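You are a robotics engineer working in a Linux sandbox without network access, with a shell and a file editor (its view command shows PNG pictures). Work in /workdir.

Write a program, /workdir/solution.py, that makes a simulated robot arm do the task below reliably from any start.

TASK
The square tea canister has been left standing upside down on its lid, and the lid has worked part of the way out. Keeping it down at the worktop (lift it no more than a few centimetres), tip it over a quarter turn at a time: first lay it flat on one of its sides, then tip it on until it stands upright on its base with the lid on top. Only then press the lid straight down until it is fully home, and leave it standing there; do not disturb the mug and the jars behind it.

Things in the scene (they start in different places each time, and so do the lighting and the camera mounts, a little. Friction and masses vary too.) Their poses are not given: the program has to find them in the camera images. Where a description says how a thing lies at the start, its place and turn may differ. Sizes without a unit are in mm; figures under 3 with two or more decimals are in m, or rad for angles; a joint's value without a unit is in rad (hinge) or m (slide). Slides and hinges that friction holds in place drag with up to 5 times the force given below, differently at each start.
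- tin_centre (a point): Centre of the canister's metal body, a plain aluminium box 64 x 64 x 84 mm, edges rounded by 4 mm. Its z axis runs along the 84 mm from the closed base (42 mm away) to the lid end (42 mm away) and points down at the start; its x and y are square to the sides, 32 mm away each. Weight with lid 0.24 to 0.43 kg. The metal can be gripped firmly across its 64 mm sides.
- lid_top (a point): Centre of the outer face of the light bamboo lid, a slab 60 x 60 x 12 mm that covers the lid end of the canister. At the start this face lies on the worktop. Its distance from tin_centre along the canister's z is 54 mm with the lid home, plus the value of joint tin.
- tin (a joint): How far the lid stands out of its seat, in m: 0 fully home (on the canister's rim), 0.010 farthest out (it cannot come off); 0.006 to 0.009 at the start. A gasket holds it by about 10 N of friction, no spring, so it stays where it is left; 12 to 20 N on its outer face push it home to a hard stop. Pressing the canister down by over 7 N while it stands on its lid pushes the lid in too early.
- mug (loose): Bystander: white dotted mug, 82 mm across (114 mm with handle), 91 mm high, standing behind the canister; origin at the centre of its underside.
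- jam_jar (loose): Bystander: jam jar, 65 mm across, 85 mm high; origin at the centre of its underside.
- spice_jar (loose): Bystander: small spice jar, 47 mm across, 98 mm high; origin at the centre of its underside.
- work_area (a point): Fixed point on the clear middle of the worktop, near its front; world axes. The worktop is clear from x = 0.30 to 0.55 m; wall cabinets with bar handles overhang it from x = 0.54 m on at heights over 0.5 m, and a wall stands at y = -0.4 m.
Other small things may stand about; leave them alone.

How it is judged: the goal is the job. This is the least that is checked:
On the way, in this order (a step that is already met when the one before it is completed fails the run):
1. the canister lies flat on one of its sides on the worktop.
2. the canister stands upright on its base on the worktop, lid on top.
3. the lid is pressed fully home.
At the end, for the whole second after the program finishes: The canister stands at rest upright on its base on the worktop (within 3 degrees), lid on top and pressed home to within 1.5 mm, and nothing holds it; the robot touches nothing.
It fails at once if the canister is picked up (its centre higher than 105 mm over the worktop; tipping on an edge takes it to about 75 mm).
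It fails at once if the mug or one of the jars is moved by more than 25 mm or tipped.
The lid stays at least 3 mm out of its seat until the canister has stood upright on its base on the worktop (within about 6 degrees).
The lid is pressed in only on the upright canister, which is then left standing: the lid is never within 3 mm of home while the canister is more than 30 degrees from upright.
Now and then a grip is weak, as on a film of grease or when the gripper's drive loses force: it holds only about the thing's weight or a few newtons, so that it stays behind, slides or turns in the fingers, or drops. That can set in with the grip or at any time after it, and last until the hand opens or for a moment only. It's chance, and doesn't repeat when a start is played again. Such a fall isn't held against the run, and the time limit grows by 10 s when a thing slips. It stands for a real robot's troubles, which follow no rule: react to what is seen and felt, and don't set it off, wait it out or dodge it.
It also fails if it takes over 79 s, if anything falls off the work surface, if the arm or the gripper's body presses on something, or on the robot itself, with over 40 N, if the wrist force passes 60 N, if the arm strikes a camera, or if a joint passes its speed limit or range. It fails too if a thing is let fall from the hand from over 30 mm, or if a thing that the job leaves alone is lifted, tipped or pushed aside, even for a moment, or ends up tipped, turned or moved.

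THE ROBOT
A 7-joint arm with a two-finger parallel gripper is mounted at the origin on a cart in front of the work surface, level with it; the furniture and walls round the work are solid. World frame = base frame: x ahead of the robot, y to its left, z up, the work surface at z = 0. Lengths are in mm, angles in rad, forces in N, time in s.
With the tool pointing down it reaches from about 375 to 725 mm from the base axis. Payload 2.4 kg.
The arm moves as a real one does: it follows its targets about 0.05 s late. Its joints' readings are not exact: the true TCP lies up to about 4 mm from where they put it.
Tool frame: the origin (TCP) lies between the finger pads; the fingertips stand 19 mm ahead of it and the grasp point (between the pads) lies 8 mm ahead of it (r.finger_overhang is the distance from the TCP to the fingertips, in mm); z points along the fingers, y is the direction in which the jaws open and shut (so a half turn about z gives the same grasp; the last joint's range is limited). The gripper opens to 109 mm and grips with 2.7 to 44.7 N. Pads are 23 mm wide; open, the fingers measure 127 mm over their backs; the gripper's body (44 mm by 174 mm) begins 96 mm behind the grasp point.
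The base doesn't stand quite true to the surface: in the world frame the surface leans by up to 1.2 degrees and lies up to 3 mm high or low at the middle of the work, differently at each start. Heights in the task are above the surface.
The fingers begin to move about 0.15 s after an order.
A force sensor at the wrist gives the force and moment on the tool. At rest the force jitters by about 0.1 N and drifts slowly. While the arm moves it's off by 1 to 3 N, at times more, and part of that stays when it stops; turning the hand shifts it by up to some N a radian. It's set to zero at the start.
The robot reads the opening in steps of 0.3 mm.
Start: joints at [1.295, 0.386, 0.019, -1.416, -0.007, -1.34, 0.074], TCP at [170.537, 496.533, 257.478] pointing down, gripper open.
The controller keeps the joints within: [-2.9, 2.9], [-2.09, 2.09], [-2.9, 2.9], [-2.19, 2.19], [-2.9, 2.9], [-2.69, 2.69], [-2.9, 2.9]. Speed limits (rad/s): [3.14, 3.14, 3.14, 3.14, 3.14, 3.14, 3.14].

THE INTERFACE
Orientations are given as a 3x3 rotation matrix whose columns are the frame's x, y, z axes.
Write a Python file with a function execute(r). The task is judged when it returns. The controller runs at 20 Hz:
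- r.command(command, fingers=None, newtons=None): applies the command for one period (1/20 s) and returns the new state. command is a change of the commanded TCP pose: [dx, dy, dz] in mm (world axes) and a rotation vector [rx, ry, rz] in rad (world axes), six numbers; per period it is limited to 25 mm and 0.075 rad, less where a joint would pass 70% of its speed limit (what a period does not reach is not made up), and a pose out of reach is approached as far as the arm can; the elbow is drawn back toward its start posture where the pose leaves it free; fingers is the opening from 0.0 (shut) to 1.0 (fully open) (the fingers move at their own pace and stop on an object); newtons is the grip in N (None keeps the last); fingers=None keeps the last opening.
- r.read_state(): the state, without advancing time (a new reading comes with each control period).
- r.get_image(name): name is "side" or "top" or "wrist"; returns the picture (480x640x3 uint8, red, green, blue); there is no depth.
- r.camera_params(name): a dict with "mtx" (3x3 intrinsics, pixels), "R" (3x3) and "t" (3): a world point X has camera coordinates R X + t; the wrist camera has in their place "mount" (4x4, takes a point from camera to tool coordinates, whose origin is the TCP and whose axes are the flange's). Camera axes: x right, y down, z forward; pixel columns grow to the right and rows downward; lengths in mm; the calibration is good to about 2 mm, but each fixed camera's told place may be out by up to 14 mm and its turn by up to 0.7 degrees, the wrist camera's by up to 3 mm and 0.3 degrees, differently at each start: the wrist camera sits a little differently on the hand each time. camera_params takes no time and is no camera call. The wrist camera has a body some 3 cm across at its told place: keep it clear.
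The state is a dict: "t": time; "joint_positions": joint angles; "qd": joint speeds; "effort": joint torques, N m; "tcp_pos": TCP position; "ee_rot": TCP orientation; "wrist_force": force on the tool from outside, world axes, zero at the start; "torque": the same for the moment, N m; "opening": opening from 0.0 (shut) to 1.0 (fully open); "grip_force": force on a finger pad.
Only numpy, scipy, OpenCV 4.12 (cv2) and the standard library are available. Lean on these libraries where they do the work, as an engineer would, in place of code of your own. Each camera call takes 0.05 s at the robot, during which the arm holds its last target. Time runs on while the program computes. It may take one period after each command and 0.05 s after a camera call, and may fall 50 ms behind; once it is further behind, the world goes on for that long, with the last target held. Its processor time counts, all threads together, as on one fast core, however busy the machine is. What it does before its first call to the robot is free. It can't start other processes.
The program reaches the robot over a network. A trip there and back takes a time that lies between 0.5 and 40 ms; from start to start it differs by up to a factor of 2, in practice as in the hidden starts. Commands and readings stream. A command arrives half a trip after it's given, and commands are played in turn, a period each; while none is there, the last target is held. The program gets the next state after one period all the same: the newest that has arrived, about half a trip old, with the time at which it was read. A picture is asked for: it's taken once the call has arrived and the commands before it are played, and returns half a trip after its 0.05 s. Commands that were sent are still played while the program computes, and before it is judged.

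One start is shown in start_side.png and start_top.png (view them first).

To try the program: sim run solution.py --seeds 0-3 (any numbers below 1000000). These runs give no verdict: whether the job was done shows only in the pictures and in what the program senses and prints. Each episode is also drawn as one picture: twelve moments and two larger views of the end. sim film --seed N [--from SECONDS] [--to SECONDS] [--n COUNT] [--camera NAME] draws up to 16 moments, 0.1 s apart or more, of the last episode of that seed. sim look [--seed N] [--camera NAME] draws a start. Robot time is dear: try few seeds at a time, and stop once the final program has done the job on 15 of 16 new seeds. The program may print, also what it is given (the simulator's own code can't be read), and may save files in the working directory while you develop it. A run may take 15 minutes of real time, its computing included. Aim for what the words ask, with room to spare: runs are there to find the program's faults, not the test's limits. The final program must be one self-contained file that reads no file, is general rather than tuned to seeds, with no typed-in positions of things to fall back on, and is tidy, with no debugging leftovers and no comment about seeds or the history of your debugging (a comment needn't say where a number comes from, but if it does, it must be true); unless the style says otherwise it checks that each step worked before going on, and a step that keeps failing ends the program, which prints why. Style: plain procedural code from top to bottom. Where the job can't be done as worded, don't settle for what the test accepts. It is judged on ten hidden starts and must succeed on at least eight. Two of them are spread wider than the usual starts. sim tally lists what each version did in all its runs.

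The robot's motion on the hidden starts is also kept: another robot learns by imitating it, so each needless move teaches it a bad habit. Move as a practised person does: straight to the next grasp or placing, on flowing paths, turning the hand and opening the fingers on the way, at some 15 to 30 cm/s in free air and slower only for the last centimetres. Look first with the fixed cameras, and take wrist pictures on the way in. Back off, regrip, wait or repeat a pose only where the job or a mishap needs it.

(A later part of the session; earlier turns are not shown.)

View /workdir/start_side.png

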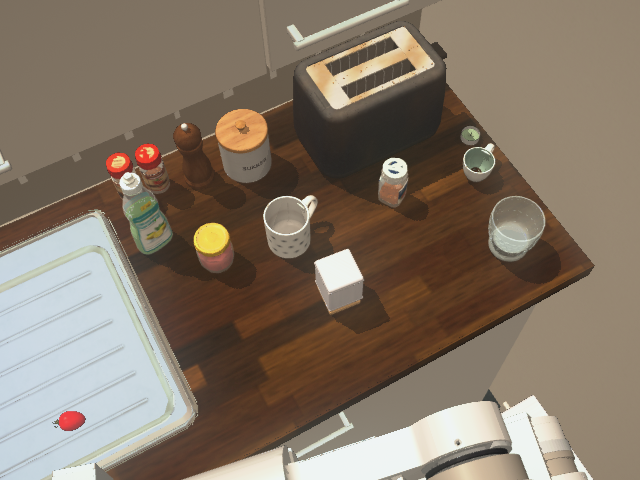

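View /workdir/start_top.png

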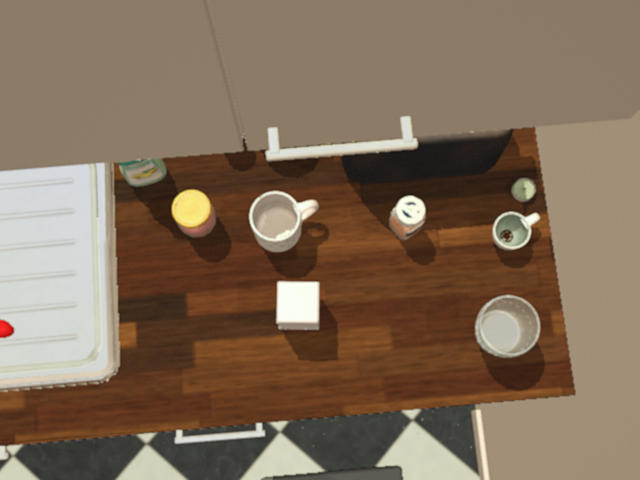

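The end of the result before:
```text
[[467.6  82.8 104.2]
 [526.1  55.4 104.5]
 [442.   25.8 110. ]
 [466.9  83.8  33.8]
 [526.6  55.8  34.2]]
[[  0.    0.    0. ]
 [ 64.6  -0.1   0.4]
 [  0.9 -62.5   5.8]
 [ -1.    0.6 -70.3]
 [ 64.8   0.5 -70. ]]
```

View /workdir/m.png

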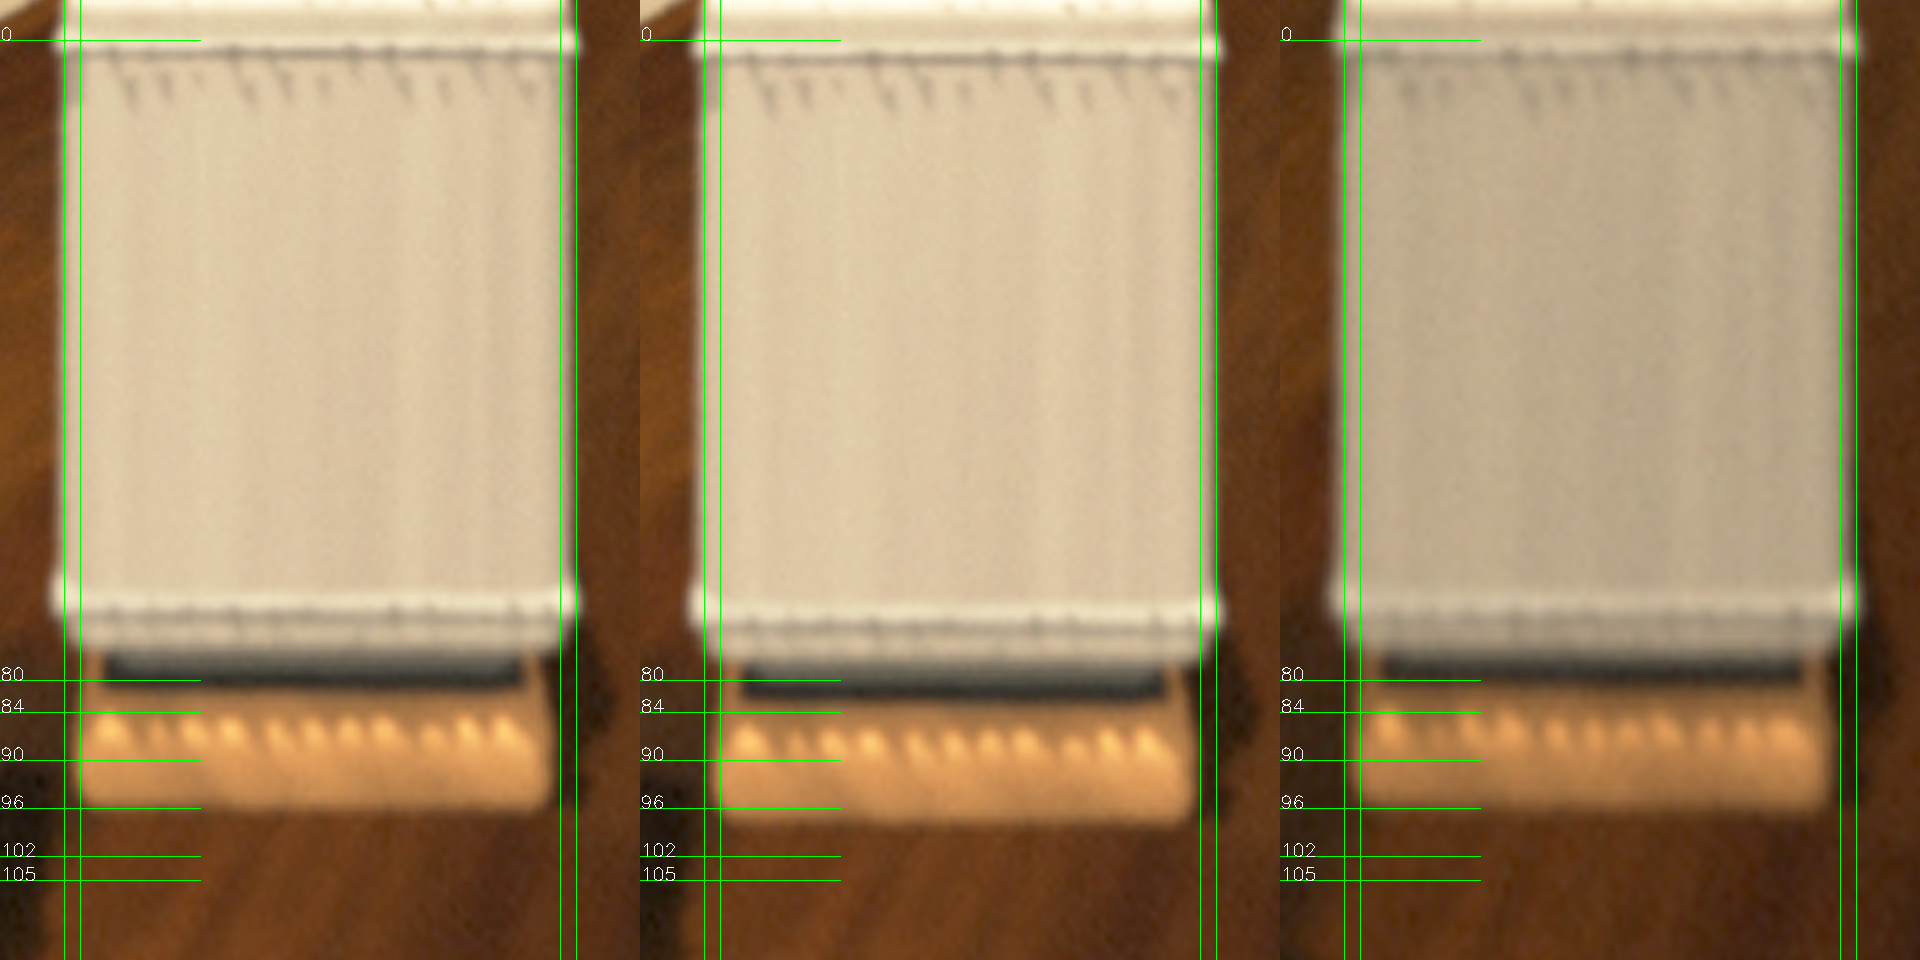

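```bash
cd /workdir; cat > solution.py <<'E'
"""Stand an upside-down tea canister on its base in two quarter turns, then press its lid home.

The jaws take the canister across its sides at its centre and roll it over its lower edge, the
hand leaning from one side to the other. Between the two tips the open fingers stay beside it
while the hand leans back.

Poses are plain vectors (mm, rad). Their orientation is a heading about the vertical followed
by a pitch about the jaws' axis:
    hand = [x, y, z of the grasp point, heading, lean]   lean 0: pointing down
    tin  = [x, y, z of the centre, heading, pitch, gap]  pitch 0: upright, pi: on its lid
The wrist camera is on the side of the hand that the heading points to.
"""
import itertools

import cv2
import numpy as np
from scipy.integrate import cumulative_trapezoid
from scipy.ndimage import map_coordinates
from scipy.spatial.transform import Rotation

PERIOD = 0.05
QUARTER = np.pi / 2
HEADING, PITCH, GAP = 3, 4, 5

# Robot
START_TCP = np.array([170.537, 496.533, 257.478])
GRASP_AHEAD = 8.0           # grasp point ahead of the TCP
TIP_AHEAD = 11.0            # fingertips ahead of the grasp point
STROKE = 109.0
SHOULDER_Z, UPPER_ARM, FOREARM, WRIST_BEHIND = 225.7, 467.7, 356.0, 327.5
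TOOL_FLIP = np.diag([1.0, -1.0, -1.0])

# Canister
WIDTH = 64.0
START_GAP = 7.5

# Handling
OPEN = 86.0                 # opening with the fingers beside the canister
GRIP_N = 40.0
SPEED = 280.0               # peak speed in free air, mm/s
TURN_RATE = 1.3             # peak turning speed, rad/s
HOVER = 5.0                 # height of the lower edge over the worktop while tipping
OVERHEAD = 165.0            # height of the grasp point that clears everything on the worktop
MAX_LEAN = np.radians(62)
TOUCH_N = 2.5
BUMP_N = 12.0
MAX_PRESS_N = 54.0
OBSTACLE_HEIGHT = 100.0
MAX_TIPS = 6


class Failure(Exception):
    """A step did not work and can't be put right."""


# ---------------------------------------------------------------- geometry

def frame(pose):
    """Rotation matrix of a pose, or of an array of poses."""
    ch, sh = np.cos(pose[..., HEADING]), np.sin(pose[..., HEADING])
    cp, sp = np.cos(pose[..., PITCH]), np.sin(pose[..., PITCH])
    entries = [ch * cp, -sh, ch * sp, sh * cp, ch, sh * sp, -sp, 0 * sp, cp]
    return np.stack(entries, -1).reshape(pose.shape[:-1] + (3, 3))


def place(points, pose):
    """World coordinates of points given in the frame of a pose, or of an array of poses."""
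    return points @ np.swapaxes(frame(pose), -1, -2) + pose[..., None, :3]


def wrap(angle, span=2 * np.pi):
    return (angle + span / 2) % span - span / 2


def ease(u):
    u = np.clip(u, 0, 1)
    return u * u * (3 - 2 * u)


def squares(*rings):
    """Corners of squares about the z axis, each given as (half width, z)."""
    return np.array([(sx * half, sy * half, z) for half, z in rings for sx in (-1, 1) for sy in (-1, 1)])


BODY = squares((29.5, -42), (32, -37), (32, 37), (29.5, 42))
LID = squares((29.5, 42), (30, 52), (28.5, 54))


def tin_corners(gap):
    return np.vstack([BODY, LID + [0, 0, gap]])


def centre_height(pitch, gap):
    """Height of the centre when the canister touches the worktop at this pitch."""
    x, _, z = tin_corners(gap).T
    pitch = np.asarray(pitch)[..., None]
    return (x * np.sin(pitch) - z * np.cos(pitch)).max(-1)


def resting(tin, pitch, floor):
    """The canister at the same place, resting on the worktop at the given pitch."""
    return np.array([tin[0], tin[1], floor + centre_height(pitch, tin[GAP]), tin[HEADING], pitch, tin[GAP]])


def tips_left(tin):
    return round(abs(wrap(tin[PITCH])) / QUARTER)


def roll_path(tin, angle, turn, shift, progress):
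    """Poses of the canister rolling over its edge by `angle` while it turns and shifts a little.

    All but `progress` may be arrays of alternatives."""
    path = np.repeat(tin[..., None, :], len(progress), -2)
    path[..., HEADING] += np.multiply.outer(turn, progress)
    path[..., PITCH] += np.multiply.outer(angle, progress)
    height = centre_height(path[..., PITCH], tin[..., GAP].max())
    for axis, along in enumerate((np.cos, np.sin)):
        path[..., axis] += cumulative_trapezoid(height * along(path[..., HEADING]), path[..., PITCH], initial=0)
        path[..., axis] += np.multiply.outer(shift[..., axis], progress)
    path[..., 2] += height - height[..., :1]
    return path


def hold_of(hand, tin):
    """How the canister sits in the hand: its centre in the hand's frame and its pitch against the lean."""
    return np.r_[frame(hand).T @ (tin[:3] - hand[:3]), tin[PITCH] - hand[PITCH]]


def tin_in(hand, hold, gap):
    return np.r_[hand[:3] + frame(hand) @ hold[:3], hand[HEADING], hand[PITCH] + hold[3], gap]


def hand_for(tin, hold):
    hand = tin[:5] - [0, 0, 0, 0, hold[3]]
    hand[:3] -= frame(hand) @ hold[:3]
    return hand


# ---------------------------------------------------------------- seeing

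def take_view(r, name):
    """A picture and the 3x4 matrix that projects world points into it."""
    image = r.get_image(name)
    camera = r.camera_params(name)
    if name == "wrist":
        state = r.read_state()
        tool = np.eye(4)
        tool[:3, :3], tool[:3, 3] = state["ee_rot"], state["tcp_pos"]
        extrinsic = np.linalg.inv(tool @ camera["mount"])[:3]
        image = image[:425]  # the gripper's body fills the rows below
    else:
        extrinsic = np.c_[camera["R"], camera["t"]]
    return image, camera["mtx"] @ extrinsic


def project(matrix, points):
    q = points @ matrix[:, :3].T + matrix[:, 3]
    return q[..., :2] / q[..., 2:]


def camera_place(matrix):
    return -np.linalg.solve(matrix[:, :3], matrix[:, 3])


def colours(image):
    """How much each pixel looks like bare metal (channel 0) and like bamboo (channel 1)."""
    red, blue = image[..., 0].astype(np.float32), image[..., 2].astype(np.float32)
    grey = np.clip((blue / (red + 1) - 0.5) / 0.12, 0, 1)
    metal = grey * np.clip((blue - 60) / 40, 0, 1)
    bamboo = (1 - grey) * np.clip((image[..., 1].astype(np.float32) - 70) / 30, 0, 1)
    return np.dstack([metal, bamboo])


def outlines(matrix, tin):
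    """Outlines of the body and the lid, the farther one first: (channel, corner indices, pixels)."""
    pixels = project(matrix, place(tin_corners(tin[GAP]), tin)).astype(np.float32)
    parts = []
    for channel, corners in enumerate(np.split(np.arange(len(pixels)), [len(BODY)])):
        hull = corners[cv2.convexHull(pixels[corners], returnPoints=False).ravel()]
        parts.append((channel, hull, pixels[hull]))
    lid_nearer = (camera_place(matrix) - tin[:3]) @ frame(tin)[:, 2] > 42
    return parts if lid_nearer else parts[::-1]


def match_colours(seen, matrix, tin, reach):
    """Slide a drawing of the canister up to `reach` pixels over the colour map: (score, pixel shift)."""
    parts = outlines(matrix, tin)
    pixels = np.vstack([part[2] for part in parts])
    size = np.ptp(pixels, axis=0)
    if size.max() > seen.shape[1]:
        return -1.0, np.zeros(2)
    corner = np.round(pixels.min(0) - 0.12 * size.max())
    width, height = (size + 0.24 * size.max()).astype(int).tolist()
    drawing = np.zeros((height, width, 2), np.float32)
    for channel, _, outline in parts:
        cv2.fillConvexPoly(drawing, np.round(outline - corner).astype(np.int32), (1 - channel, channel))
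    crop = np.c_[np.eye(2), reach - corner]
    window = cv2.warpAffine(seen, crop, (width + 2 * reach, height + 2 * reach))
    _, score, _, at = cv2.minMaxLoc(cv2.matchTemplate(window, drawing, cv2.TM_CCOEFF_NORMED))
    return score, np.array(at) - reach


def outline_samples(matrix, tin):
    """Points along the visible outline, as weights of the model's corners, and their outward normals."""
    weights, normals = [], []
    parts = outlines(matrix, tin)
    unit = np.eye(len(BODY) + len(LID))
    for part, other in (parts, parts[::-1]):
        channel, hull, pixels = part
        for i in range(len(hull)):
            side = pixels[i] - pixels[i - 1]
            length = np.hypot(*side)
            for u in np.linspace(0, 1, int(length / 6) + 2)[1:-1]:
                overlaps = cv2.pointPolygonTest(other[2], (pixels[i - 1] + u * side).tolist(), True) > -2
                if not overlaps or (channel == 0 and part is parts[1]):
                    weights.append((1 - u) * unit[hull[i - 1]] + u * unit[hull[i]])
                    normals.append([side[1] / length, -side[0] / length])
    return np.array(weights), np.array(normals)


def fit_edges(view, guess, spread):
    """Fit the pose to the edges in the picture: (pose, share of the outline that lies on an edge).

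    `spread` is how far each figure of the guess may be out."""
    image, matrix = view
    pale = cv2.GaussianBlur(np.sqrt(image[..., 2].astype(np.float32) + 10), (0, 0), 0.8)
    steps = np.diag([0.1, 0.1, 0.1, 0.002, 0.002, 0.1])
    tin = guess.copy()
    for reach in (14, 9, 5, 3):
        weights, normals = outline_samples(matrix, tin)

        def outward(pose):
            pixels = project(matrix, weights @ place(tin_corners(pose[GAP]), pose))
            return pixels, (pixels * normals).sum(1)

        pixels, level = outward(tin)
        offsets = np.arange(-reach - 1, reach + 1.1, 0.5)
        probes = pixels[:, None] + offsets[:, None] * normals[:, None]
        profile = map_coordinates(pale, [probes[..., 1], probes[..., 0]], order=1, cval=np.nan)
        drop, offsets = np.nan_to_num(profile[:, :-4] - profile[:, 4:]), offsets[2:-2]
        best = (drop * np.exp(-0.5 * (offsets / reach) ** 2)).argmax(1)
        strength = np.clip(drop[np.arange(len(best)), best] / 2 - 0.2, 0, 1)
        slopes = np.array([(outward(tin + step)[1] - level) / step.sum() for step in steps]).T
        change = np.zeros(6)
        for _ in range(5):
            misfit = offsets[best] - slopes @ change
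            trust = 0.3 * strength / (1 + (4 * misfit / reach) ** 2) ** 2
            change = np.linalg.solve(slopes.T * trust @ slopes + np.diag(spread ** -2.0),
                                     slopes.T * trust @ offsets[best] + (guess - tin) / spread ** 2)
        tin += change
    return tin, np.mean((strength > 0.1) & (abs(misfit) < 2))


ON_WORKTOP = np.array([20, 20, 6, 0.2, 0.005, 1.0])
IN_HAND = np.array([10, 10, 10, 0.01, 0.15, 0.3])


def locate(view, guesses, reach, spread):
    """The pose near one of the guesses, within `reach` mm, that fits the picture best, or None."""
    image, matrix = view
    eye = camera_place(matrix)
    scale = np.linalg.norm(np.cross(matrix[0, :3], matrix[2, :3])) / np.linalg.norm(guesses[0][:3] - eye)
    shrink = max(1, round(scale / 0.6))
    seen = colours(image[::shrink, ::shrink])
    small = matrix / [[shrink], [shrink], [1]]
    matches = []
    for guess in guesses:
        score, shift = match_colours(seen, small, guess, int(reach * scale / shrink))
        ray = np.linalg.solve(small[:, :3], np.r_[project(small, guess[:3]) + shift, 1])
        centre = eye + ray * np.linalg.norm(guess[:3] - eye) / np.linalg.norm(ray)
        if spread is ON_WORKTOP:
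            centre = eye + ray * (guess[2] - eye[2]) / ray[2]
        if np.linalg.norm(centre - guess[:3]) < 2 * reach:
            matches.append((score, np.r_[centre, guess[3:]]))
    best, best_score = None, 0.0
    for _, guess in sorted(matches, key=lambda match: -match[0])[:3]:
        tin, on_edge = fit_edges(view, guess, spread)
        score = match_colours(seen, small, tin, 1)[0]
        if min(score, on_edge) > 0.45 and score + on_edge > best_score:
            best, best_score = tin, score + on_edge
    return best


def survey(r):
    """Find the canister from above. Returns its pose and a map of the room left by other things."""
    image, matrix = view = take_view(r, "top")
    middle = resting(np.array([430, 80, 0, 0, np.pi, START_GAP]), np.pi, 0.0)
    guesses = [middle + [0, 0, 0, heading, 0, 0] for heading in np.arange(0, QUARTER, QUARTER / 12)]
    tin = locate(view, guesses, 290, ON_WORKTOP)
    if tin is None:
        raise Failure("the canister is not to be seen on the worktop")
    taken = (colours(image).sum(2) > 0.7).astype(np.uint8)
    for _, _, outline in outlines(matrix, tin):
        cv2.fillConvexPoly(taken, np.round(outline).astype(np.int32), 0)
    taken = cv2.morphologyEx(taken, cv2.MORPH_OPEN, np.ones((4, 4), np.uint8))
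    mm_per_pixel = 10 / np.linalg.norm(project(matrix, tin[:3] + [0, 10, 0]) - project(matrix, tin[:3]))
    return tin, (cv2.distanceTransform(1 - taken, cv2.DIST_L2, 5) * mm_per_pixel, matrix)


# ---------------------------------------------------------------- planning

# Balls (x, y, z in the hand's frame, radius) on the fingers, the gripper's body, the camera and the flange.
HAND_BALLS = np.array(
    [(0, side * (OPEN / 2), z, 12) for side in (-1, 1) for z in (0, 30, 60)]
    + [(x, y, 96, 0) for x in (-22, 22) for y in (-87, -44, 0, 44, 87)]
    + [(83, 16, 167, 22), (0, 0, 190, 45)])


def clearance(room, points, radii):
    """Least distance from a set of balls to the things in the top picture, all taken to be tall."""
    distance, matrix = room
    above = np.maximum(points[..., 2] - OBSTACLE_HEIGHT, 0)
    pixels = project(matrix, points - above[..., None] * [0, 0, 1]).astype(int)
    beside = distance[pixels[..., 1].clip(0, distance.shape[0] - 1), pixels[..., 0].clip(0, distance.shape[1] - 1)]
    return (np.hypot(beside, above) - radii).min(-1)


def arm_strain(hand):
    """Penalty for hand poses that bring the elbow, the last joint or the wrist near their bounds."""
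    rotation = frame(hand)
    wrist = hand[..., :3] + WRIST_BEHIND * rotation[..., 2] - [0, 0, SHOULDER_Z]
    span = np.linalg.norm(wrist, axis=-1)
    bend = np.arccos(np.clip((span ** 2 + FOREARM ** 2 - UPPER_ARM ** 2) / (2 * span * FOREARM), -1, 1))
    slope = np.arcsin(wrist[..., 2] / span) - bend
    bearing = np.arctan2(wrist[..., 1], wrist[..., 0])
    forearm = np.stack([np.cos(slope) * np.cos(bearing), np.cos(slope) * np.sin(bearing), np.sin(slope)], -1)
    last_joint = np.arctan2((forearm * rotation[..., 1]).sum(-1), (forearm * rotation[..., 0]).sum(-1))
    excess = [(425 - span) / 10, (span - 740) / 10, (abs(last_joint) - 2.5) / 0.1, (wrist[..., 0] - 560) / 15]
    return (np.maximum(excess, 0) ** 2).sum(0)


def tip_cost(path, lean, room):
    """Penalty for tips, each a canister path and a first lean, that crowd other things or the arm."""
    hand = path[..., :5].copy()
    hand[..., PITCH] += (lean - path[:, 0, PITCH])[:, None]
    gap = np.minimum(clearance(room, place(HAND_BALLS[:, :3], hand), HAND_BALLS[:, 3]),
                     clearance(room, place(squares((32, -42), (32, 10), (30, 62)), path), 0))
    off_middle = np.maximum(abs(path[:, -1, 0] - 425) - 45, 0)
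    return ((np.maximum(28 - gap, 0) / 6) ** 2 + arm_strain(hand)).sum(1) + (off_middle / 12) ** 2


def plan_tip(tin, hand, room):
    """Choose the next tip, as near to plain rolling as the room allows.

    Returns the canister's pose with the heading to grip it at, the first lean, and the angle,
    turn and shift of the roll."""
    on_lid = tips_left(tin) == 2
    first = wrap(tin[HEADING] - QUARTER, QUARTER if on_lid else np.pi) + QUARTER
    ways = []
    for heading in first + np.array([-1, 0, 1] if on_lid else [0]) * QUARTER:
        flipped = np.cos(heading - tin[HEADING]) < 0
        pitch = np.round(wrap(-tin[PITCH] if flipped else tin[PITCH]) / QUARTER) * QUARTER
        if 0 <= heading <= np.pi:
            ways += [(heading, pitch, sign) for sign in ((-1, 1) if on_lid else (-np.sign(pitch),))]
    shifts = (-60, -30, 0, 30, 60)
    options = np.array([way + rest for way in ways for rest in itertools.product(
        np.radians([35, 45, 55]), np.radians([-75, -55, -35, -18, 0, 18, 35, 55, 75]), shifts, shifts)])
    starts = np.tile(tin, (len(options), 1))
    starts[:, [HEADING, PITCH]] = options[:, :2]
    angle, lean, turn, shift = options[:, 2] * QUARTER, -options[:, 2] * options[:, 3], options[:, 4], options[:, 5:]
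    progress = np.linspace(0, 1, 5)
    path = roll_path(starts, angle, turn, shift, progress)
    cost = tip_cost(path, lean, room)
    cost += 2 * abs(turn) + np.hypot(*shift.T) / 30 + 3 * abs(abs(lean) - QUARTER / 2)
    cost += abs(starts[:, HEADING] - hand[HEADING])
    if on_lid:
        cost += tip_cost(roll_path(path[:, -1], angle, 0 * turn, 0 * shift, progress), -angle / 2, room)
    best = cost.argmin()
    return starts[best], lean[best], angle[best], turn[best], shift[best]


# ---------------------------------------------------------------- moving and feeling

def start_arm(r):
    """The record of the commanded pose and of the force sensor's error."""
    rotation = r.read_state()["ee_rot"]
    hand = np.r_[START_TCP - [0, 0, GRASP_AHEAD], np.arctan2(rotation[1, 0], rotation[0, 0]), 0]
    return {"hand": hand, "unloaded": [], "bias": np.zeros(3), "zero": np.zeros(3)}


def measured_hand(r):
    state = r.read_state()
    x, y, z = state["ee_rot"].T
    return np.r_[state["tcp_pos"] + GRASP_AHEAD * z, np.arctan2(y[0], -y[1]), np.arctan2(-x[2], -z[2])]


def command(r, arm, hand, opening=None):
    """Spend one period going to a hand pose. Returns the force on the tool."""
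    before, after = frame(arm["hand"]), frame(hand)
    travel = hand[:3] - arm["hand"][:3] + GRASP_AHEAD * (after[:, 2] - before[:, 2])
    turn = Rotation.from_matrix(after @ before.T).as_rotvec()
    state = r.command(np.r_[travel, turn], None if opening is None else opening / STROKE, GRIP_N)
    arm["hand"] = hand.copy()
    return state["wrist_force"] - state["ee_rot"] @ arm["bias"] - arm["zero"]


def zero_force(arm):
    """Fit the sensor's error, a part that turns with the hand and a fixed part, to readings in free air."""
    rotations = np.array([state["ee_rot"] for state in arm["unloaded"]])
    forces = np.array([state["wrist_force"] for state in arm["unloaded"]])
    design = (rotations - rotations.mean(0)).reshape(-1, 3)
    arm["bias"] = np.linalg.solve(design.T @ design + 0.1 * np.eye(3), design.T @ forces.ravel())
    arm["zero"] = (forces - rotations @ arm["bias"])[-8:].mean(0)


def timing(distance, angle, speed=SPEED):
    """Eased progress at each period of a move."""
    seconds = max(1.5 * distance / speed, 1.5 * angle / TURN_RATE, 0.09 * np.sqrt(distance), 0.2)
    count = int(np.ceil(seconds / PERIOD))
    return ease(np.arange(1, count + 1) / count)


def free_step(r, arm, hand, opening=None):
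    """One period of a move in which nothing should be touched."""
    force = command(r, arm, hand, opening)
    if np.linalg.norm(force) > BUMP_N:
        raise Failure("the hand ran into something")
    arm["unloaded"].append(r.read_state())


def move(r, arm, goal, opening=None):
    start = arm["hand"]
    for u in timing(np.linalg.norm((goal - start)[:3]), np.linalg.norm((goal - start)[3:])):
        free_step(r, arm, start + u * (goal - start), opening)


# ---------------------------------------------------------------- the steps of the job

def swoop(r, arm, tin, lean):
    """Go over the canister and down beside it in one move, correcting by a wrist picture on the way."""
    start, grasp = arm["hand"], np.r_[tin[:4], lean]
    over = np.r_[tin[:2], OVERHEAD, grasp[3:]]
    across = timing(np.linalg.norm((over - start)[:3]), np.linalg.norm((over - start)[3:]))
    down = timing(OVERHEAD - tin[2], 0, speed=140)
    overlap = min(6, len(across))
    for u in across[:-overlap]:
        free_step(r, arm, start + u * (over - start), OPEN)
    view = take_view(r, "wrist")
    free_step(r, arm, start + across[-overlap] * (over - start), OPEN)
    found = locate(view, [tin], 40, ON_WORKTOP)
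    if found is None:
        raise Failure("the wrist camera does not see the canister where it should be")
    correction = np.r_[(found - tin)[:4], 0]
    for i, v in enumerate(down):
        u = across[min(len(across) - overlap + 1 + i, len(across) - 1)]
        free_step(r, arm, start + u * (over - start) + v * (grasp - over) + ease((i + 1) / 10) * correction)
    return found


def grip(r, arm, tin):
    """Close on the canister. Returns its pose as seen between the jaws."""
    for _ in range(2):  # the fingers have not started yet
        free_step(r, arm, arm["hand"], 0.0)
    zero_force(arm)
    for _ in range(14):
        command(r, arm, arm["hand"])
        state = r.read_state()
        if state["opening"] * STROKE < WIDTH + 2 and state["grip_force"] > GRIP_N / 2:
            break
    if abs(r.read_state()["opening"] * STROKE - WIDTH) > 4:
        return None
    return locate(take_view(r, "wrist"), [tin], 15, ON_WORKTOP)


def set_down(r, arm, lowest):
    """Lower the hand until the worktop takes the canister's weight."""
    while arm["hand"][2] > lowest:
        if command(r, arm, arm["hand"] - [0, 0, 0.8, 0, 0])[2] > TOUCH_N:
            return True
    return False


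def tip_over(r, arm, tin, angle, turn, shift):
    """Roll the gripped canister a quarter turn. Returns where it should now be resting."""
    hold = hold_of(measured_hand(r), tin)
    tin = tin_in(arm["hand"], hold, tin[GAP])
    progress = np.r_[0, timing(100 + np.hypot(*shift), 1.1 * np.hypot(angle, turn))]
    path = roll_path(tin, angle, turn, shift, progress)
    path[:, 2] += HOVER * ease(np.arange(len(path)) / 5)
    for i in range(1, len(path)):
        force = command(r, arm, hand_for(path[i], hold))
        if progress[i - 1] < 0.5 <= progress[i]:
            view = take_view(r, "wrist")
            hand = measured_hand(r)
            seen = locate(view, [tin_in(hand, hold, tin[GAP])], 15, IN_HAND)
            print('mid', hold, None if seen is None else hold_of(hand, seen) - hold)
    print('touch', set_down(r, arm, arm["hand"][2] - HOVER - 10))
    return tin_in(measured_hand(r), hold, tin[GAP])


def release(r, arm, tin):
    """Open the fingers and look how the canister rests."""
    for _ in range(6):
        command(r, arm, arm["hand"], OPEN)
    tin = tin.copy()
    tin[PITCH] = np.round(tin[PITCH] / QUARTER) * QUARTER
    found = locate(take_view(r, "wrist"), [tin], 15, ON_WORKTOP)
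    print('released', tin, found)
    if found is None:
        raise Failure("lost")
    return found


def press_lid(r, arm, tin):
    top = tin[2] + 54 + tin[GAP] + TIP_AHEAD
    move(r, arm, np.r_[tin[:2], top + 15, arm["hand"][HEADING], 0])
    for _ in range(12):
        free_step(r, arm, arm["hand"], 0.0)
    zero_force(arm)
    for _ in range(90):
        if command(r, arm, arm["hand"] - [0, 0, 0.5, 0, 0])[2] > 45:
            break
    for _ in range(6):
        command(r, arm, arm["hand"])
    for _ in range(12):
        command(r, arm, arm["hand"] + [0, 0, 3, 0, 0])
    take_view(r, "wrist")


def execute(r):
    try:
        arm = start_arm(r)
        tin, room = survey(r)
        tin, lean, angle, turn, shift = plan_tip(tin, arm["hand"], room)
        print(tin, lean, angle, turn, shift)
        tin = swoop(r, arm, tin, lean)
        print(tin)
        tin = grip(r, arm, tin)
        print(tin)
        tin = release(r, arm, tip_over(r, arm, tin, angle, turn, shift))
        tin, lean, angle, turn, shift = plan_tip(tin, arm["hand"], room)
        print(tin, lean, angle, turn, shift)
        move(r, arm, np.r_[tin[:4], lean])
        tin = grip(r, arm, tin)
        print(tin)
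        tin = release(r, arm, tip_over(r, arm, tin, angle, turn, shift))
        press_lid(r, arm, tin)
    except Failure as failure:
        print("Stopped:", failure)
E
cat > off.py <<'E'
import pickle,numpy as np,cv2,time,solution as S
np.set_printoptions(precision=2,suppress=True,linewidth=200)
class Fake:
    def __init__(s,rec): s.n,s.im,s.c,s.s=rec[:4]
    def get_image(s,n): return s.im
    def camera_params(s,n): return s.c
    def read_state(s): return s.s
def view(rec): return S.take_view(Fake(rec),rec[0])
def draw(v,tin):
    im=np.ascontiguousarray(v[0][...,::-1]).copy()
    if tin is not None:
        for ch,_,o in S.outlines(v[1],tin): cv2.polylines(im,[np.round(o*16).astype('i4')],True,(0,255,0) if ch==0 else (255,128,0),1,cv2.LINE_AA,4)
    return np.pad(im,((0,480-len(im)),(0,0),(0,0)))
if __name__=='__main__':
    L,I=pickle.load(open('d/k0.pkl','rb'))
    t=time.process_time();tin,room=S.survey(Fake(I[0]));print(tin,time.process_time()-t)
    t=time.process_time();print(S.plan_tip(tin,np.array([170,496,250,1.24,0]),room),time.process_time()-t)
    out=[draw(view(I[0]),tin),cv2.cvtColor(np.clip(room[0]*4,0,255).astype('u1'),cv2.COLOR_GRAY2BGR)]
    for i in (2,4,5,7):
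        v=view(I[i]);t=time.process_time();f=S.locate(v,[tin],40,S.ON_WORKTOP);print(f,time.process_time()-t,f is not None and (S.fit_edges(v,f,S.ON_WORKTOP),S.match_colours(S.colours(v[0]),v[1],f,1)));out.append(draw(v,f))
    cv2.imwrite('m.png',np.vstack([np.hstack(out[:3]),np.hstack(out[3:])]))
E
OMP_NUM_THREADS=1 OPENBLAS_NUM_THREADS=1 python3 off.py
```

View /workdir/m.png

```text
[494.52  44.61  62.04   1.15   3.14   7.5 ] 0.321495234
(array([494.52,  44.61,  62.04,   1.15,  -3.14,   7.5 ]), np.float64(0.6108652381980153), np.float64(-1.5707963267948966), np.float64(0.3141592653589793), array([0., 0.])) 0.10369605999999998
[484.38  43.98  70.61   1.14   3.14   7.63] 0.009773546000000022 ((array([484.57,  44.63,  71.18,   1.14,   3.14,   7.7 ]), np.float64(1.0)), (0.9121139049530029, array([0, 0])))
[483.5   42.17  69.16   1.13   3.14   7.93] 0.009987756000000125 ((array([483.55,  42.31,  69.39,   1.13,   3.14,   8.16]), np.float64(1.0)), (0.7736862897872925, array([0, 0])))
[483.79  41.11  72.59   1.14   3.14   7.53] 0.008159116999999938 ((array([484.46,  42.65,  75.51,   1.14,   3.14,   7.53]), np.float64(0.8490566037735849)), (0.8712806105613708, array([0, 0])))
[483.87  39.53  63.61   1.15   3.14   7.5 ] 0.00854772700000006 ((array([483.61,  39.29,  66.52,   1.15,   3.14,   7.5 ]), np.float64(0.5)), (0.6399902701377869, array([ 1, -1])))
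```

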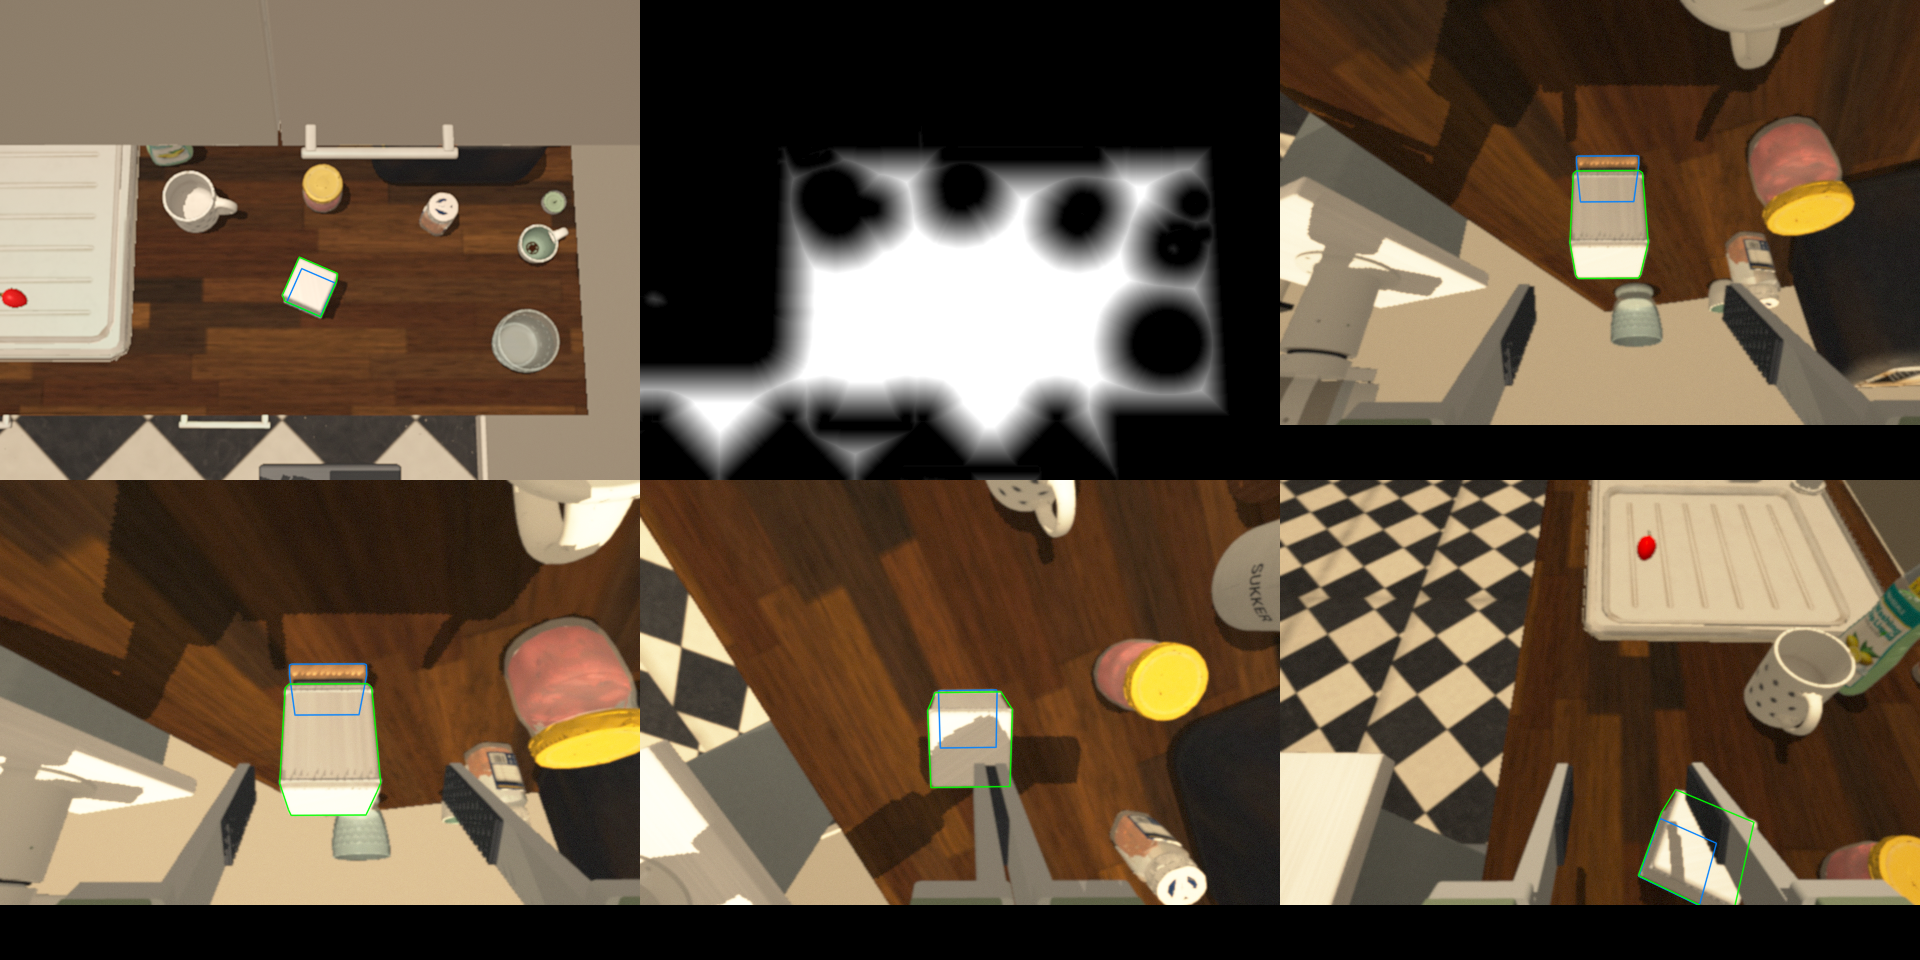

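```bash
cd /workdir; python3 - <<'E'
s=open('solution.py').read()
a=s.index('    middle = resting(');b=s.index('    if tin is None:\n        raise Failure("the canister is not to be seen')
s=s[:a]+'''    guesses = [np.array([440, y, centre_height(np.pi, START_GAP), heading, np.pi, START_GAP])
               for y in (-100, 100, 300) for heading in np.arange(0, QUARTER, QUARTER / 10)]
    tin = locate(view, guesses, 125, ON_WORKTOP)
'''+s[b:]
open('solution.py','w').write(s)
E
cat > rec.py <<'E'


_execute = execute
class _Rec:
    def __init__(s, r): s.r=r; s.L=[]; s.I=[]; s.finger_overhang=r.finger_overhang; s.grip=None
    def command(s, c, f=None, n=None):
        n = _WEAK(s, f, n)
        st=s.r.command(c,f,n); s.L.append((np.array(c),f,st)); return st
    def read_state(s): return s.r.read_state()
    def camera_params(s,n): return s.r.camera_params(n)
    def get_image(s,n):
        im=s.r.get_image(n); s.I.append((n,im,s.r.camera_params(n),s.r.read_state(),len(s.L))); return im
def _WEAK(s,f,n): return n
def execute(r):
    import pickle
    np.set_printoptions(precision=2,suppress=True,linewidth=200)
    w=_Rec(r); tag='%s_%06d'%(_TAG,int(abs(r.camera_params('top')['t'][0]*1e4))%1000000); print('log',tag)
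    try: _execute(w)
    finally: pickle.dump((w.L,w.I),open('/workdir/d/%s.pkl'%tag,'wb'))
E
cat > go.sh <<'E'
# usage: go.sh tag seeds [extra file]
cat solution.py rec.py $3 > dev.py; echo "_TAG='$1'" >> dev.py; sim run dev.py --seeds $2
E
cat > tops.py <<'E'
from off import *
L,I=pickle.load(open('d/k0.pkl','rb'));out=[]
for i in range(10,26):
    rec=('top',cv2.imread(f'pics/look_{i}.png')[...,::-1].copy(),I[0][2],None)
    t=time.process_time();tin,room=S.survey(Fake(rec));p=S.plan_tip(tin,np.array([170,496,250,1.24,0]),room)
    print(i-2,tin,'%.2f'%(time.process_time()-t),np.degrees([p[0][3],*p[1:4]]),p[4])
    im=draw(view(rec),tin);im[room[0]==0]//=2
    out.append(im[120:440,80:600])
cv2.imwrite('m.png',np.vstack([np.hstack(out[i:i+4]) for i in (0,4,8,12)]))
E
export OMP_NUM_THREADS=1 OPENBLAS_NUM_THREADS=1; python3 tops.py; sh go.sh a 0
```

View /workdir/m.png

```text
8 [429.29 103.76  61.92   1.06   3.14   7.5 ] 0.24 [ 60.89  55.   -90.    35.  ] [30.  0.]
9 [506.14  93.    61.45   1.43   3.14   7.5 ] 0.21 [ 81.78  35.   -90.     0.  ] [-30.   0.]
10 [462.84 161.35  61.59   0.62   3.14   7.5 ] 0.21 [125.37  45.   -90.   -35.  ] [-30.   0.]
11 [434.37  77.24  61.42   0.85   3.14   7.5 ] 0.22 [ 48.79  45.   -90.    35.  ] [60.  0.]
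12 [555.44 240.02  62.1    1.41   3.14   7.5 ] 0.23 [ 80.95  35.   -90.     0.  ] [-60. -60.]
13 [498.47 222.17  61.88   1.41   3.14   7.5 ] 0.22 [ 80.64  35.   -90.    18.  ] [-30. -30.]
14 [494.71 -67.24  61.97   1.45   3.14   7.5 ] 0.22 [ 82.81 -45.    90.    18.  ] [-30.   0.]
15 [477.48 109.33  61.52   1.13   3.14   7.5 ] 0.21 [ 64.91  45.   -90.     0.  ] [ 60. -60.]
16 [520.16  91.81  61.76  -0.01   3.14   7.5 ] 0.21 [ 89.38  35.   -90.     0.  ] [-60.   0.]
17 [478.97  81.63  62.33   0.13   3.14   7.5 ] 0.22 [ 97.2  45.  -90.  -18. ] [0. 0.]
18 [499.2    7.9   61.92   0.03   3.14   7.5 ] 0.21 [ 91.6  55.  -90.    0. ] [-60.  60.]
19 [433.91 168.6   61.46   0.36   3.14   7.5 ] 0.21 [110.65  45.   -90.   -18.  ] [0. 0.]
20 [459.12  -2.06  62.31  -0.02   3.14   7.5 ] 0.21 [ 89.11 -45.    90.    18.  ] [0. 0.]
21 [489.81 107.95  61.61   0.62   3.14   7.5 ] 0.22 [125.69  55.   -90.   -55.  ] [-30.   0.]
22 [502.35  17.4   62.18   0.26   3.14   7.5 ] 0.22 [104.95  45.   -90.   -35.  ] [-60.  30.]
23 [513.6  149.25  61.77   1.36   3.14   7.5 ] 0.24 [ 78.13  35.   -90.    18.  ] [-30.   0.]
seed 0: ran (20.49 s, 0.26 s of it while the program computed)
  peaks (forces smoothed over 0.04 s; joint_speed as a share of its limit): {'wrist_N': 48.5, 'joint_speed': 0.98}
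  printed:
    log a_421893
    [493.99  44.24  62.21   1.16  -3.14   7.5 ] 0.6108652381980153 -1.5707963267948966 0.3141592653589793 [0. 0.]
    [486.28  39.01  70.5    1.14  -3.14   7.63]
    [487.37  41.12  69.71   1.14  -3.14   8.03]
    mid [ 2.16 -0.26  1.33 -3.75] [-0.25 -0.35 -0.12 -0.  ]
    touch True
    released [462.17 -45.29  35.17   1.45  -4.71   8.03] [462.69 -45.55  34.87   1.46  -4.71   7.98]
    [462.69 -45.55  34.87   1.46   1.57   7.98] 0.7853981633974483 -1.5707963267948966 0.0 [0. 0.]
    [463.27 -42.31  38.52   1.45   1.57   7.95]
    mid [-0.97  0.07  5.    0.78] [-0.31 -0.3   0.17  0.  ]
    touch True
    released [ 455.11 -113.99   44.56    1.45   -0.      7.95] [ 456.   -114.37   44.1     1.45    0.      8.11]
seed 0 drawn, picture: /workdir/pics/film_4_0.png
1 run
```

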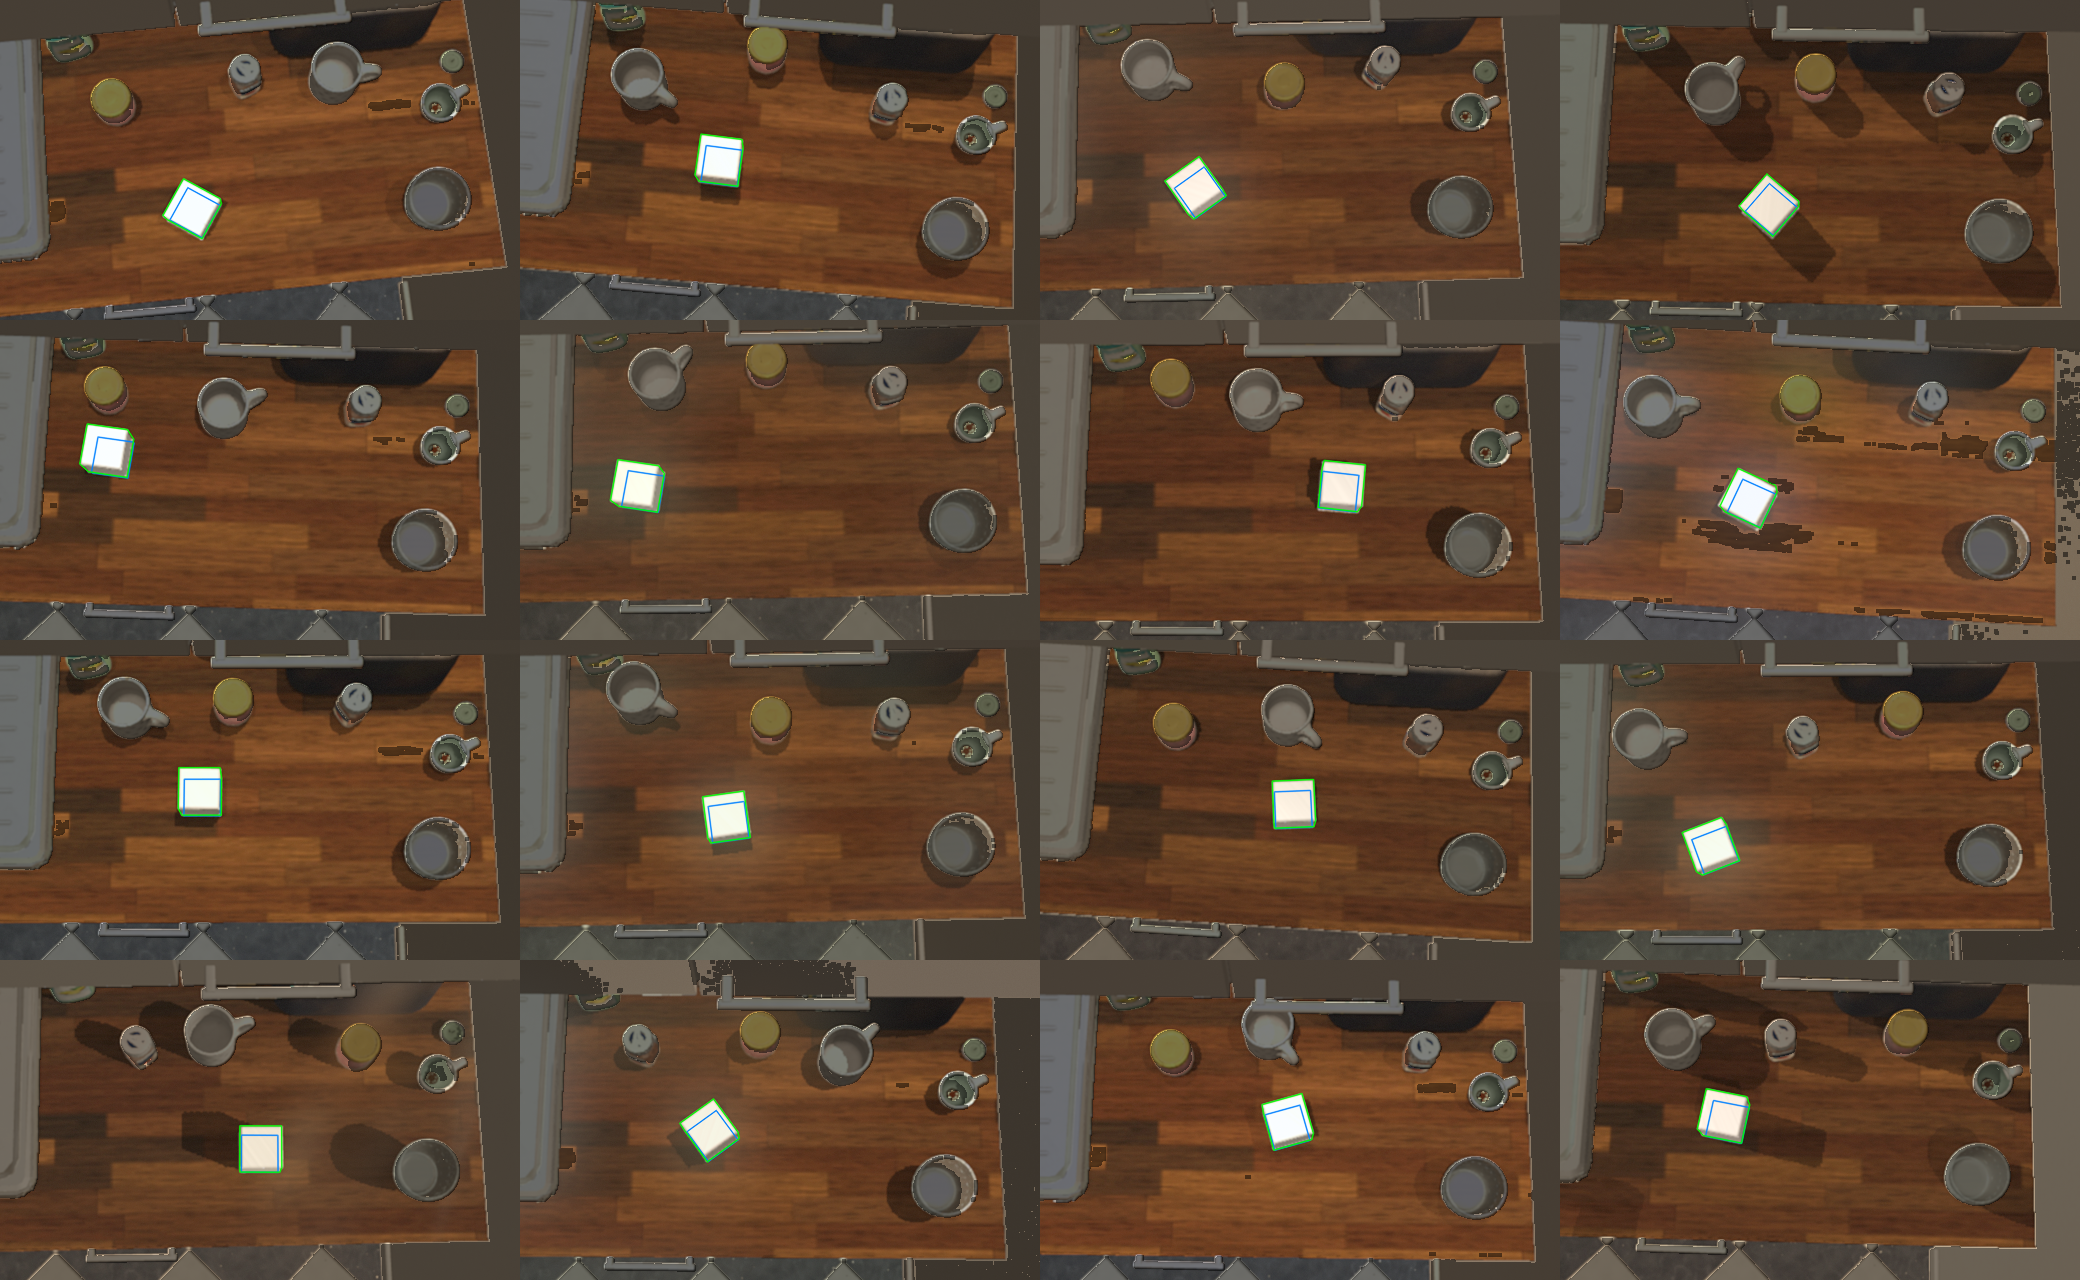

